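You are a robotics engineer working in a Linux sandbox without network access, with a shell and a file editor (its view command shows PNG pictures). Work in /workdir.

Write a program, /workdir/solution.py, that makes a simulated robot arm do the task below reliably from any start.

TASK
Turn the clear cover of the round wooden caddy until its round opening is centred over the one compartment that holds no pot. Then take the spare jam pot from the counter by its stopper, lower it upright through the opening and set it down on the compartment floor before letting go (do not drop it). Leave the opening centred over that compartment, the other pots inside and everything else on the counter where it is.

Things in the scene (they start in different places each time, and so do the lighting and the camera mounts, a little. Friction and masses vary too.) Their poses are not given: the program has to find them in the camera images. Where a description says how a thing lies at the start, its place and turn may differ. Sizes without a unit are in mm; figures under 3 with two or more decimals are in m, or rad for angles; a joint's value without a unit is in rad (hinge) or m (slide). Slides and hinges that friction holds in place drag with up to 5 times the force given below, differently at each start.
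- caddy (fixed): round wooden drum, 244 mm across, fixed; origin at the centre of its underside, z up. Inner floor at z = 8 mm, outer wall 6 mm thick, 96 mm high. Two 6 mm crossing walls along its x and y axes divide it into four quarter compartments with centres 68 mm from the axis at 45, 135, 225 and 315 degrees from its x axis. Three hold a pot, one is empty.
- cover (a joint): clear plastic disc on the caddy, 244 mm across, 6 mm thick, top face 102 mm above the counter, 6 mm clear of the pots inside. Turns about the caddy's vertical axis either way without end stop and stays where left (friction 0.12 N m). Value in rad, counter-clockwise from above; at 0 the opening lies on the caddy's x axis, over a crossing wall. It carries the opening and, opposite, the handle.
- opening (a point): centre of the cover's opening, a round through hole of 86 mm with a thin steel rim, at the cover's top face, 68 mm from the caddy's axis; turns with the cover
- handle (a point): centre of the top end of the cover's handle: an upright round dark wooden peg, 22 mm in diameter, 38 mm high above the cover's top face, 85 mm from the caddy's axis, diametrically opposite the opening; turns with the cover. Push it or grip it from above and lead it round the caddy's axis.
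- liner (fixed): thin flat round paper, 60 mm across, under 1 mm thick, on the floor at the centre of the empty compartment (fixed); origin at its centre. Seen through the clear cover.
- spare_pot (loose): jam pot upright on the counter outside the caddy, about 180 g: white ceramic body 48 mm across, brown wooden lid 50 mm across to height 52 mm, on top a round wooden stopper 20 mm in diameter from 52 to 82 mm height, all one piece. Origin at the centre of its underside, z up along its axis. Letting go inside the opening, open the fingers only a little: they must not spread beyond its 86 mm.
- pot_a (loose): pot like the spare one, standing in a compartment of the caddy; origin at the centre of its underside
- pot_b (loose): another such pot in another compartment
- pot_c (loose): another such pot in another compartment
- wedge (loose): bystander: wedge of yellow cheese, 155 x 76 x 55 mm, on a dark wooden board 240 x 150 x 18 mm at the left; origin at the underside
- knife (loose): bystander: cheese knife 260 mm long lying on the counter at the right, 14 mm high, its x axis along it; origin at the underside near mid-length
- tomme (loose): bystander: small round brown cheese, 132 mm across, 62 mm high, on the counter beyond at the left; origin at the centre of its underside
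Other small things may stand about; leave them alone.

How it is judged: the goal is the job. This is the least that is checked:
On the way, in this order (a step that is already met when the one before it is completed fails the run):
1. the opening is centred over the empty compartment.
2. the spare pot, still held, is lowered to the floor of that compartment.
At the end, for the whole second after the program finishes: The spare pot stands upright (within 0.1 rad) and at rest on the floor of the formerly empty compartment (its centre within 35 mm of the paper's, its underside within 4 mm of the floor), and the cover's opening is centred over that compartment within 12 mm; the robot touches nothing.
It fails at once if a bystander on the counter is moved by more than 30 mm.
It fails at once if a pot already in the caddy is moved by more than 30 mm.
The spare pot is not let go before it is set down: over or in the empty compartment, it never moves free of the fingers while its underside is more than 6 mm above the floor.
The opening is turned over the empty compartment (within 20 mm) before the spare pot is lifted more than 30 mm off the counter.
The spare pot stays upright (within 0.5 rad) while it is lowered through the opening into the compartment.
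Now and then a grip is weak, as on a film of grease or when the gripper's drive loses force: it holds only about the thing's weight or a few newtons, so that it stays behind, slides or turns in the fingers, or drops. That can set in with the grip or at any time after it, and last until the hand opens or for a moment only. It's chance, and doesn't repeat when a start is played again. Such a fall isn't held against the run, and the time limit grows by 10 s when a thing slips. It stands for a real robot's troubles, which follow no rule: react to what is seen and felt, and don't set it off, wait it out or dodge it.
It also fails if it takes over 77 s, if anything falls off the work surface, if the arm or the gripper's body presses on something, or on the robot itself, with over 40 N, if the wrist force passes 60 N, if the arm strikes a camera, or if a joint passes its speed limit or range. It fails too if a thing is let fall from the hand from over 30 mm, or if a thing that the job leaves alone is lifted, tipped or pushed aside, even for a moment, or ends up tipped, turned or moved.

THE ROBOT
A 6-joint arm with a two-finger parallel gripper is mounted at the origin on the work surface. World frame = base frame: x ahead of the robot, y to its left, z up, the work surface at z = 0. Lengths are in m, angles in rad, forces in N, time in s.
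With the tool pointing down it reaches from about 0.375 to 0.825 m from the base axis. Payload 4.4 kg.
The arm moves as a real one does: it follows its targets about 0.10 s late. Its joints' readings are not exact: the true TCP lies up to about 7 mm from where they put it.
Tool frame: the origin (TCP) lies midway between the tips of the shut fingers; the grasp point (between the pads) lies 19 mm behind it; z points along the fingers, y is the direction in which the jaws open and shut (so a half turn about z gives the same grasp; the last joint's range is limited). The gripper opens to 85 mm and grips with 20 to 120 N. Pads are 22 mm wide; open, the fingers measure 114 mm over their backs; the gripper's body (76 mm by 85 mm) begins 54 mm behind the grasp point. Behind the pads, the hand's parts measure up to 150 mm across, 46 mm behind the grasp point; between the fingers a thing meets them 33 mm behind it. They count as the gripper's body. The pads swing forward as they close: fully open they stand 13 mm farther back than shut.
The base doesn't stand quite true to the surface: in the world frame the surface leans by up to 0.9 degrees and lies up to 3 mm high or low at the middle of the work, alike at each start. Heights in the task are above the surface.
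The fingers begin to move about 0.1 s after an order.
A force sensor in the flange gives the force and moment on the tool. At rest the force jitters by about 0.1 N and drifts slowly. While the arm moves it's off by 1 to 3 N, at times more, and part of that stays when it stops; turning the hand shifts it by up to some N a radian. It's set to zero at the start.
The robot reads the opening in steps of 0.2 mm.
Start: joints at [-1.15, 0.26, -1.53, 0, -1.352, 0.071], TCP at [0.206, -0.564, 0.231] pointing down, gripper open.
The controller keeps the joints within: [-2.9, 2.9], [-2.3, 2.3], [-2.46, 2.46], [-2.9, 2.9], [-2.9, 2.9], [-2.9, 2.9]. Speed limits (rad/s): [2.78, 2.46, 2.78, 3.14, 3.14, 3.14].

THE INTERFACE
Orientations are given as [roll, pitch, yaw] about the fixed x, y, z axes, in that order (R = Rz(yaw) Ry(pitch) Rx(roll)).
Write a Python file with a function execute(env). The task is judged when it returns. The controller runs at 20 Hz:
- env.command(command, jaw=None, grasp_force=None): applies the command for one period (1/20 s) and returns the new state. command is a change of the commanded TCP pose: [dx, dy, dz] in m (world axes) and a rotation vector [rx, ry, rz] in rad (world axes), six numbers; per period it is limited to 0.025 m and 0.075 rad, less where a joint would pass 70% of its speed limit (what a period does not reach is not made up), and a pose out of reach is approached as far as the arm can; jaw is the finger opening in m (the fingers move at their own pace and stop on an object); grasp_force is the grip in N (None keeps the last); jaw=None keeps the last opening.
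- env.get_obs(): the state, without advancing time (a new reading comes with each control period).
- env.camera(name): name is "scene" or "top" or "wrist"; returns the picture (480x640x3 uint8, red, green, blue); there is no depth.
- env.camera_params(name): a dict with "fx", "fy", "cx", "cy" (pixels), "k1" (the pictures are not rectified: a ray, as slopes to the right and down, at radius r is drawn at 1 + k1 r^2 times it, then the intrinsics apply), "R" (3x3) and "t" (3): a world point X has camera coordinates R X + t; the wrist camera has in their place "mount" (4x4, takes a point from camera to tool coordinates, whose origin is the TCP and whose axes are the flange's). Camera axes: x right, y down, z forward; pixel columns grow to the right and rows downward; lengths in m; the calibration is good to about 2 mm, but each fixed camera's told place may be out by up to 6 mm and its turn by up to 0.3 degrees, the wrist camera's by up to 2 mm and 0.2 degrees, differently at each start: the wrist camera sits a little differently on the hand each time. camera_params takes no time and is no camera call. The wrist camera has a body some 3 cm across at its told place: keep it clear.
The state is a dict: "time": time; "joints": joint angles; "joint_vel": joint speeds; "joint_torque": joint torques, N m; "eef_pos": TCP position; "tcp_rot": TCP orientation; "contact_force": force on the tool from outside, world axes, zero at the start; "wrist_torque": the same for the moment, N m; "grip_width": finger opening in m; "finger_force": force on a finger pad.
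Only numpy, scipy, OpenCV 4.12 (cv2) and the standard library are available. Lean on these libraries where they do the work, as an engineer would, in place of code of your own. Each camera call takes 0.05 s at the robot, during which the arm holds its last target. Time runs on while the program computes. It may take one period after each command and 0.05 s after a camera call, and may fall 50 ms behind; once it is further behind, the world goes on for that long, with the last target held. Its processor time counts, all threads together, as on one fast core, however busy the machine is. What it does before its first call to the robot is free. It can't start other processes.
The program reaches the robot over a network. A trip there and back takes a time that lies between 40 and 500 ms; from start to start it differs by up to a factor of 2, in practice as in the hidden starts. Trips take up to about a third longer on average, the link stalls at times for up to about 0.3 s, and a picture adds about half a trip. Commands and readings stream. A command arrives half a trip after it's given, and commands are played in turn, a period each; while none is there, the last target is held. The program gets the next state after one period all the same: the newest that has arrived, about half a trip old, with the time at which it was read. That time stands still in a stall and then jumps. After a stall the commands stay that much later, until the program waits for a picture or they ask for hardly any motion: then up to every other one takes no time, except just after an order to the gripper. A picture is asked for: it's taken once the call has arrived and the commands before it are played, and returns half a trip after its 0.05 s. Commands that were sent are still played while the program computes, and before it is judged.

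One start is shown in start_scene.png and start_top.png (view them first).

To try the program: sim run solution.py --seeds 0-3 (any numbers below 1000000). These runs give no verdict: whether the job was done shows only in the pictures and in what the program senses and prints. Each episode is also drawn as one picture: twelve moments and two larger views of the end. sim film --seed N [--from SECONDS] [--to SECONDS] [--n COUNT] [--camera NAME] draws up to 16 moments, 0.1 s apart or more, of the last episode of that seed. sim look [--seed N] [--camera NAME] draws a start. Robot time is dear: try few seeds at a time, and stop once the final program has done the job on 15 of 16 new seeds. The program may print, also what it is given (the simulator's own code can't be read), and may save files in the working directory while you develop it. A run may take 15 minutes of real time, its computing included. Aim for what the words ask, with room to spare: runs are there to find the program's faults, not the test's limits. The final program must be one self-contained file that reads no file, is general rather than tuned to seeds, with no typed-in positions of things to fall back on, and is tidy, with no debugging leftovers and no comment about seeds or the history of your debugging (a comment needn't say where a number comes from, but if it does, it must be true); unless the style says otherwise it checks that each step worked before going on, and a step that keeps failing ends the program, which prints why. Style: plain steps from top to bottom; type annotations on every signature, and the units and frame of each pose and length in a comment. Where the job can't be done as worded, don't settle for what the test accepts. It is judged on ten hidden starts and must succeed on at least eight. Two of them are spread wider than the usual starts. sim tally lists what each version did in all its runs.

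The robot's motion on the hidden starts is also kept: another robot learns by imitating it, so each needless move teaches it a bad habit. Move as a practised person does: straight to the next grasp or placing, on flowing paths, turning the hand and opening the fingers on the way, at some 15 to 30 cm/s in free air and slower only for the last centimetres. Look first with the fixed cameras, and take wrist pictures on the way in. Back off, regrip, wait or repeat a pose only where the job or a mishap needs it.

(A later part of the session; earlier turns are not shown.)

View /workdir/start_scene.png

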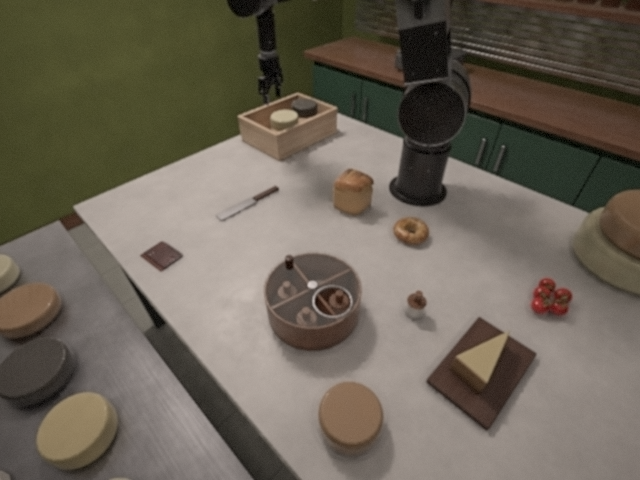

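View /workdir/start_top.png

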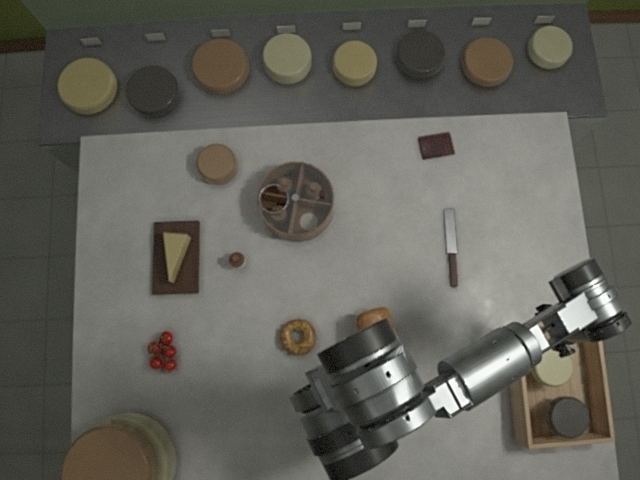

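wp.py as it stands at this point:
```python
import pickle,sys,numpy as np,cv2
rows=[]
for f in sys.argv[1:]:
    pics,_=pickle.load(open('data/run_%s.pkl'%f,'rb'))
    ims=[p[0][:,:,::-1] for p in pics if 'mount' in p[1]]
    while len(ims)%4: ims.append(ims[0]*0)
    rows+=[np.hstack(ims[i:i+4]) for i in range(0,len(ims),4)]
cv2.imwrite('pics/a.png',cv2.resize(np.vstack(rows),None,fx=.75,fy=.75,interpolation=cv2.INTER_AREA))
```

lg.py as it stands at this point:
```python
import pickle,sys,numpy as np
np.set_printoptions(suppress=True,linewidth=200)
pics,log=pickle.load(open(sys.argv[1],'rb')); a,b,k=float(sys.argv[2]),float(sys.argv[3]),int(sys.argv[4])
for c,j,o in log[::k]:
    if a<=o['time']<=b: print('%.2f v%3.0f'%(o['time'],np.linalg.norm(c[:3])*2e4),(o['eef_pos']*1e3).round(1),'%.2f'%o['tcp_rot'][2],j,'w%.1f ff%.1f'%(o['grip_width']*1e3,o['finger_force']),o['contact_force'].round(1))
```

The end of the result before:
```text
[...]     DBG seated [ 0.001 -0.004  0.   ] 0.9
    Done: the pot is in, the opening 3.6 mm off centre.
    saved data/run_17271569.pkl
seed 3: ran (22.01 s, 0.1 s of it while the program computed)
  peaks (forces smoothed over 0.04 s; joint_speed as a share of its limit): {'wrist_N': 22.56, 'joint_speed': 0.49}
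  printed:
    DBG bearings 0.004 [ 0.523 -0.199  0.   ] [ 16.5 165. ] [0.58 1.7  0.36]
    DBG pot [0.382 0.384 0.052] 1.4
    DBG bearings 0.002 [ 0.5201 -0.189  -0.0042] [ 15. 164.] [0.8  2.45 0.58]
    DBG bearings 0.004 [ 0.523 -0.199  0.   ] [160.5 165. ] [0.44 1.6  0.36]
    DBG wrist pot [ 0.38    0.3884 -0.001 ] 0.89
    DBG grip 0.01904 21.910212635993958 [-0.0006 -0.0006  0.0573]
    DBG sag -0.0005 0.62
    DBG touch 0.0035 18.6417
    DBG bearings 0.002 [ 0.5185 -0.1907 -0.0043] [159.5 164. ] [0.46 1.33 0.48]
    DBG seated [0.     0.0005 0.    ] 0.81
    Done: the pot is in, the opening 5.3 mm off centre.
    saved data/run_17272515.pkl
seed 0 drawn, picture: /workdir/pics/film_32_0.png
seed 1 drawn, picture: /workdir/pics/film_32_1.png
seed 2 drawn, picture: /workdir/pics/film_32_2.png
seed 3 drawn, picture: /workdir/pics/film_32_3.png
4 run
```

View /workdir/pics/film_32_3.png

```bash
cd /workdir; python3 wp.py 17269390 17271765 17271569 17272515; python3 lg.py data/run_17272515.pkl 3.5 8.5 3;  python3 lg.py data/run_17272515.pkl 16.5 21 2
```

View /workdir/pics/a.png

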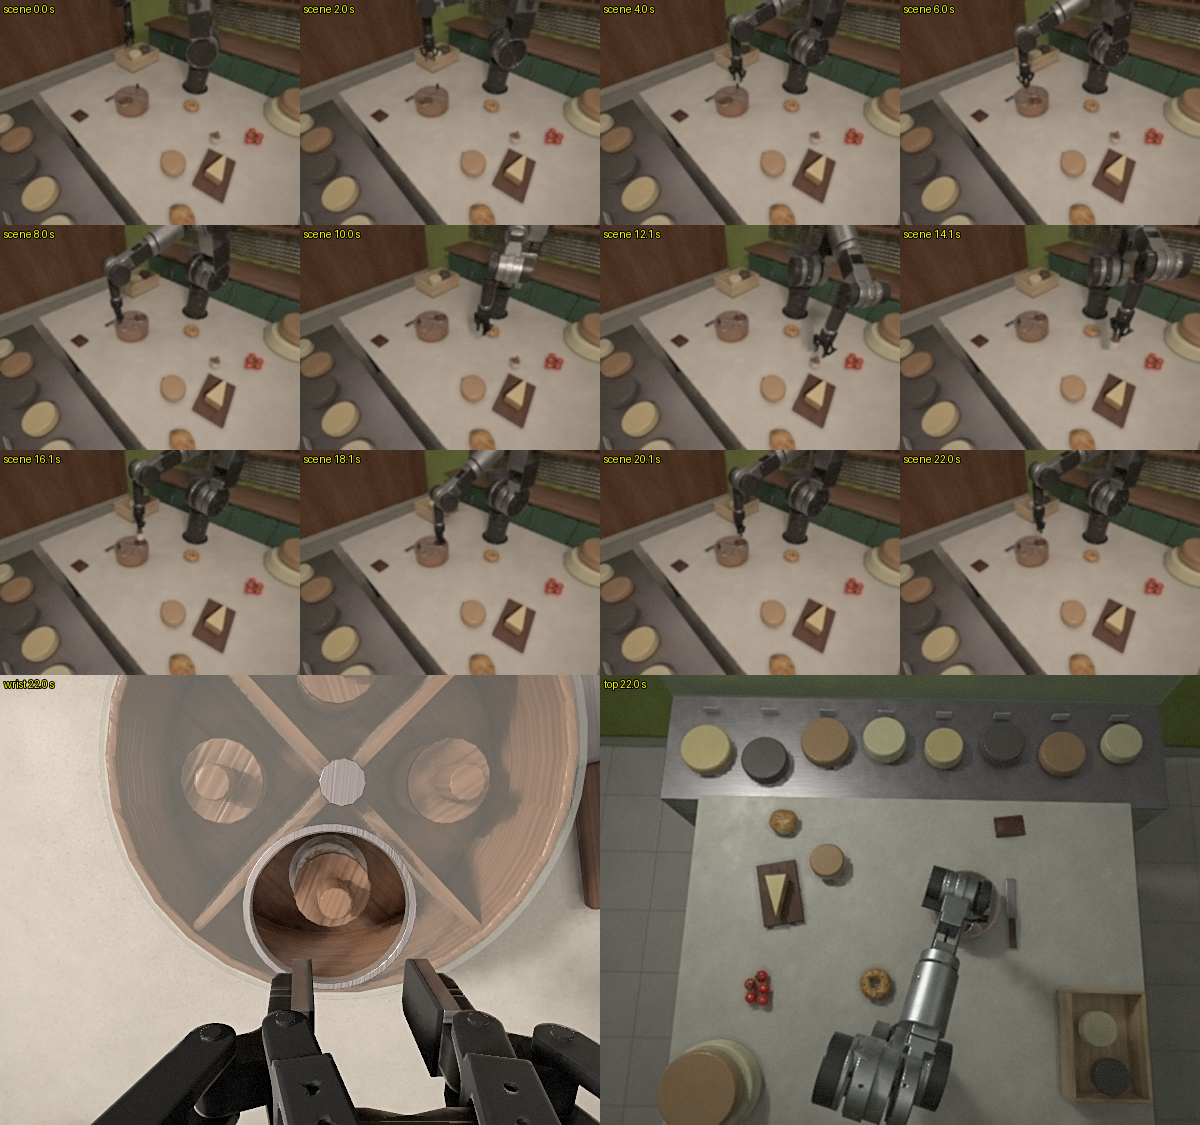

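```text
3.63 v251 [ 483.9 -206.5  223. ] -2.85 0.044 w44.0 ff0.0 [ 0.8 -3.6 -1.2]
3.77 v174 [ 464.5 -207.7  201. ] -2.86 0.044 w44.0 ff0.0 [ 0.4 -3.8  0.4]
3.93 v 93 [ 443.5 -208.9  171.3] -2.87 0.044 w44.0 ff0.0 [ 0. -3. -0.]
4.08 v 80 [ 437.5 -209.3  149.6] -2.87 0.044 w44.0 ff0.0 [-1.5 -2.5  0. ]
4.22 v 69 [ 440.3 -210.6  135.8] -2.87 0.044 w44.0 ff0.0 [ 0.3 -3.3 -0.3]
4.38 v  8 [ 439.1 -210.9  119.8] -2.88 0.044 w44.0 ff0.0 [-1.  -3.9 -0.7]
4.53 v  0 [ 436.8 -210.6  110. ] -2.88 0.023 w44.0 ff0.0 [-0.3 -3.1 -0.4]
4.67 v  0 [ 436.9 -210.8  108.7] -2.88 0.023 w43.6 ff0.0 [-0.5 -2.7 -0.4]
4.83 v  0 [ 437.1 -210.9  108.7] -2.88 0.023 w23.6 ff1.8 [-1.4 -5.2  2. ]
4.97 v 45 [ 437.1 -211.   108.7] -2.88 0.023 w23.1 ff1.6 [-0.5 -5.3  2.6]
5.12 v105 [ 436.9 -211.4  108.7] -2.87 0.023 w23.1 ff0.0 [ 0.3 -2.6 -0.7]
5.28 v106 [ 437.2 -217.1  109.8] -2.77 0.023 w23.1 ff2.3 [-1.9  2.  -5.9]
5.42 v106 [ 445.1 -231.7  111.7] -2.60 0.023 w23.1 ff2.7 [-6.7  0.3 -1.5]
5.58 v106 [ 456.1 -245.8  110.7] -2.41 0.023 w23.1 ff2.3 [-2.7  0.5  3.9]
5.72 v106 [ 467.4 -256.4  110.1] -2.22 0.023 w23.1 ff2.3 [-4.7 -0.1  5.5]
5.88 v106 [ 480.6 -264.9  110.1] -2.04 0.023 w23.1 ff2.5 [-6.3 -0.1 -3.1]
6.03 v106 [ 494.9 -271.4  109.9] -1.85 0.023 w23.1 ff1.9 [-3.7  3.  -1.9]
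6.17 v106 [ 509.4 -276.8  110. ] -1.67 0.023 w23.1 ff1.9 [-4.1  1.5 -1.7]
6.33 v106 [ 525.1 -277.4  109.8] -1.48 0.023 w23.1 ff2.4 [-5.8 -2.3 -4.2]
6.47 v106 [ 540.9 -274.9  109.8] -1.29 0.023 w23.1 ff2.6 [-4.9 -6.3 -4.3]
6.62 v106 [ 556.1 -269.4  109.9] -1.11 0.023 w23.1 ff2.6 [-3.4 -4.2 -3.2]
6.78 v106 [ 570.7 -260.6  110.1] -0.91 0.023 w23.1 ff2.6 [-1.8 -6.1 -4.5]
6.92 v105 [ 582.  -250.4  110.2] -0.73 0.023 w23.1 ff2.7 [-1.5 -6.7 -3.5]
7.08 v 48 [ 591.8 -237.7  110.3] -0.54 0.023 w23.1 ff2.7 [-0.8 -7.6 -2.5]
7.23 v  1 [ 599.1 -223.6  110.5] -0.37 0.023 w23.1 ff2.6 [ 1.2 -7.1 -3.3]
7.32 v  0 [ 600.9 -218.7  110.5] -0.31 0.044 w23.1 ff2.5 [ 0.2 -5.7 -2.3]
7.53 v  0 [ 600.9 -216.5  110.5] -0.29 0.044 w30.2 ff0.0 [-1.4 -0.2 -1.2]
7.67 v  6 [ 600.6 -215.3  111.1] -0.28 0.044 w44.0 ff0.0 [-1.4 -0.1 -0.2]
7.83 v 65 [ 602.2 -213.8  111.4] -0.28 0.044 w44.0 ff0.0 [-1.8 -0.3 -0.8]
7.98 v 84 [ 601.6 -212.8  110.5] -0.28 0.044 w44.0 ff0.0 [-2.   0.  -1.1]
8.13 v152 [ 599.5 -212.1  113. ] -0.28 0.044 w44.0 ff0.0 [-2.4 -1.1 -1.7]
8.28 v240 [ 599.9 -212.2  125.5] -0.28 0.044 w44.0 ff0.0 [-2.   0.6 -1.2]
8.43 v280 [ 600.6 -212.2  148.7] -0.28 0.044 w44.0 ff0.0 [-1.5 -0.8 -0.5]
16.58 v 70 [ 455.3 -170.9  185. ] -0.28 0.0 w19.0 ff21.5 [-2.5  0.3 -2.7]
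16.68 v129 [ 456.1 -171.1  185. ] -0.28 0.0 w19.0 ff21.5 [-2.6  0.1 -2.9]
16.78 v150 [ 458.2 -171.7  183.6] -0.28 0.0 w19.0 ff21.5 [-1.9 -0.  -2. ]
16.88 v150 [ 458.6 -171.8  174.9] -0.28 0.0 w19.0 ff21.5 [-1.6  0.6 -2.4]
16.98 v150 [ 456.6 -171.2  158.6] -0.28 0.0 w19.0 ff21.5 [-1.8 -0.7 -3.1]
17.08 v137 [ 454.  -170.5  140. ] -0.28 0.0 w19.0 ff21.5 [-1.4  1.  -1.6]
17.19 v106 [ 453.1 -170.2  122.1] -0.28 0.0 w19.0 ff21.5 [-1.   1.  -2.5]
17.29 v 78 [ 453.  -170.2  107.4] -0.28 0.0 w19.0 ff21.5 [-1.2 -0.2 -3.3]
17.39 v 58 [ 452.7 -170.4   95.1] -0.28 0.0 w19.0 ff21.5 [-1.9 -0.2 -3.3]
17.48 v 43 [ 452.7 -170.7   86.7] -0.28 0.0 w19.0 ff21.5 [-1.6  0.1 -3.7]
17.58 v 31 [ 453.4 -171.    80.5] -0.28 0.0 w19.0 ff21.5 [-1.5  0.2 -2.7]
17.68 v 21 [ 454.1 -171.2   76.3] -0.28 0.0 w19.0 ff21.5 [-1.2  0.4 -2.2]
17.78 v 11 [ 454.6 -171.3   73.2] -0.28 0.0 w19.0 ff21.5 [-1.5  0.5 -3.2]
17.89 v 10 [ 454.6 -171.4   70.3] -0.28 0.0 w19.0 ff21.5 [-1.7  0.4 -2.7]
17.98 v  7 [ 454.3 -171.3   68.5] -0.28 0.0 w19.0 ff21.5 [-1.7 -0.1 -2.7]
18.09 v  4 [ 454.3 -171.3   67.1] -0.28 0.0 w19.0 ff21.5 [-1.8  0.2 -2.5]
18.18 v  4 [ 454.4 -171.3   66.3] -0.28 0.0 w19.0 ff21.5 [-1.  -1.  -2.6]
18.28 v  4 [ 454.3 -171.3   65.8] -0.28 0.0 w19.0 ff21.5 [-0.9 -0.7 -2.3]
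18.39 v  4 [ 454.4 -171.3   65.5] -0.28 0.0 w19.0 ff21.5 [-0.9 -1.  -2.2]
18.48 v  4 [ 454.4 -171.3   65.1] -0.28 0.0 w19.0 ff21.5 [-0.8 -0.7 -2.7]
18.57 v  4 [ 454.4 -171.3   64.7] -0.28 0.0 w19.0 ff22.0 [ 0.1 -0.2  2.1]
18.69 v  0 [ 454.7 -171.4   64.5] -0.28 0.034 w19.0 ff23.6 [ 0.1  4.7 19.4]
18.78 v  0 [ 454.7 -171.4   64.5] -0.28 0.034 w19.0 ff23.8 [-0.9  5.2 21.2]
18.88 v  0 [ 454.7 -171.4   64.5] -0.28 0.034 w19.8 ff7.4 [ 0.1  2.9 10.6]
18.98 v  0 [ 454.6 -171.4   64.4] -0.28 0.034 w33.1 ff0.0 [-1.4  0.  -0.5]
19.09 v 20 [ 454.6 -171.4   64.4] -0.28 0.034 w34.0 ff0.0 [-1.3 -0.2 -0.7]
19.18 v 61 [ 454.6 -171.4   64.4] -0.28 0.034 w34.0 ff0.0 [-1.5 -0.3 -0.6]
19.28 v 80 [ 454.6 -171.4   64.4] -0.28 0.034 w34.0 ff0.0 [-0.7 -0.5 -0.9]
19.38 v 80 [ 451.8 -170.6   65.1] -0.28 0.034 w34.0 ff0.0 [-1.9 -0.7 -1.1]
19.48 v 80 [ 448.5 -169.6   70.2] -0.28 0.034 w34.0 ff0.0 [-1.4 -0.8 -2.6]
19.58 v102 [ 448.6 -169.7   79.7] -0.28 0.034 w34.0 ff0.0 [-1.6  0.3 -1.1]
19.68 v158 [ 452.1 -170.7   92. ] -0.28 0.034 w34.0 ff0.0 [-1.   1.2 -0.6]
19.78 v203 [ 454.4 -171.3  103.2] -0.28 0.034 w34.0 ff0.0 [-1.  -1.8 -1. ]
19.88 v174 [ 453.4 -171.   114.1] -0.28 0.034 w34.0 ff0.0 [-1.9  0.9 -1.6]
19.98 v114 [ 451.9 -170.6  129.3] -0.28 0.034 w34.0 ff0.0 [-2.5  0.1 -0.6]
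20.08 v 52 [ 452.8 -170.8  149.5] -0.28 0.034 w34.0 ff0.0 [-1.8  0.8 -1.5]
20.18 v 13 [ 455.1 -171.5  168.1] -0.28 0.034 w34.0 ff0.0 [-1.6 -1.5 -0.8]
20.29 v  0 [ 456.4 -171.9  179.6] -0.28 0.034 w34.0 ff0.0 [-2.2  0.6 -1.1]
```

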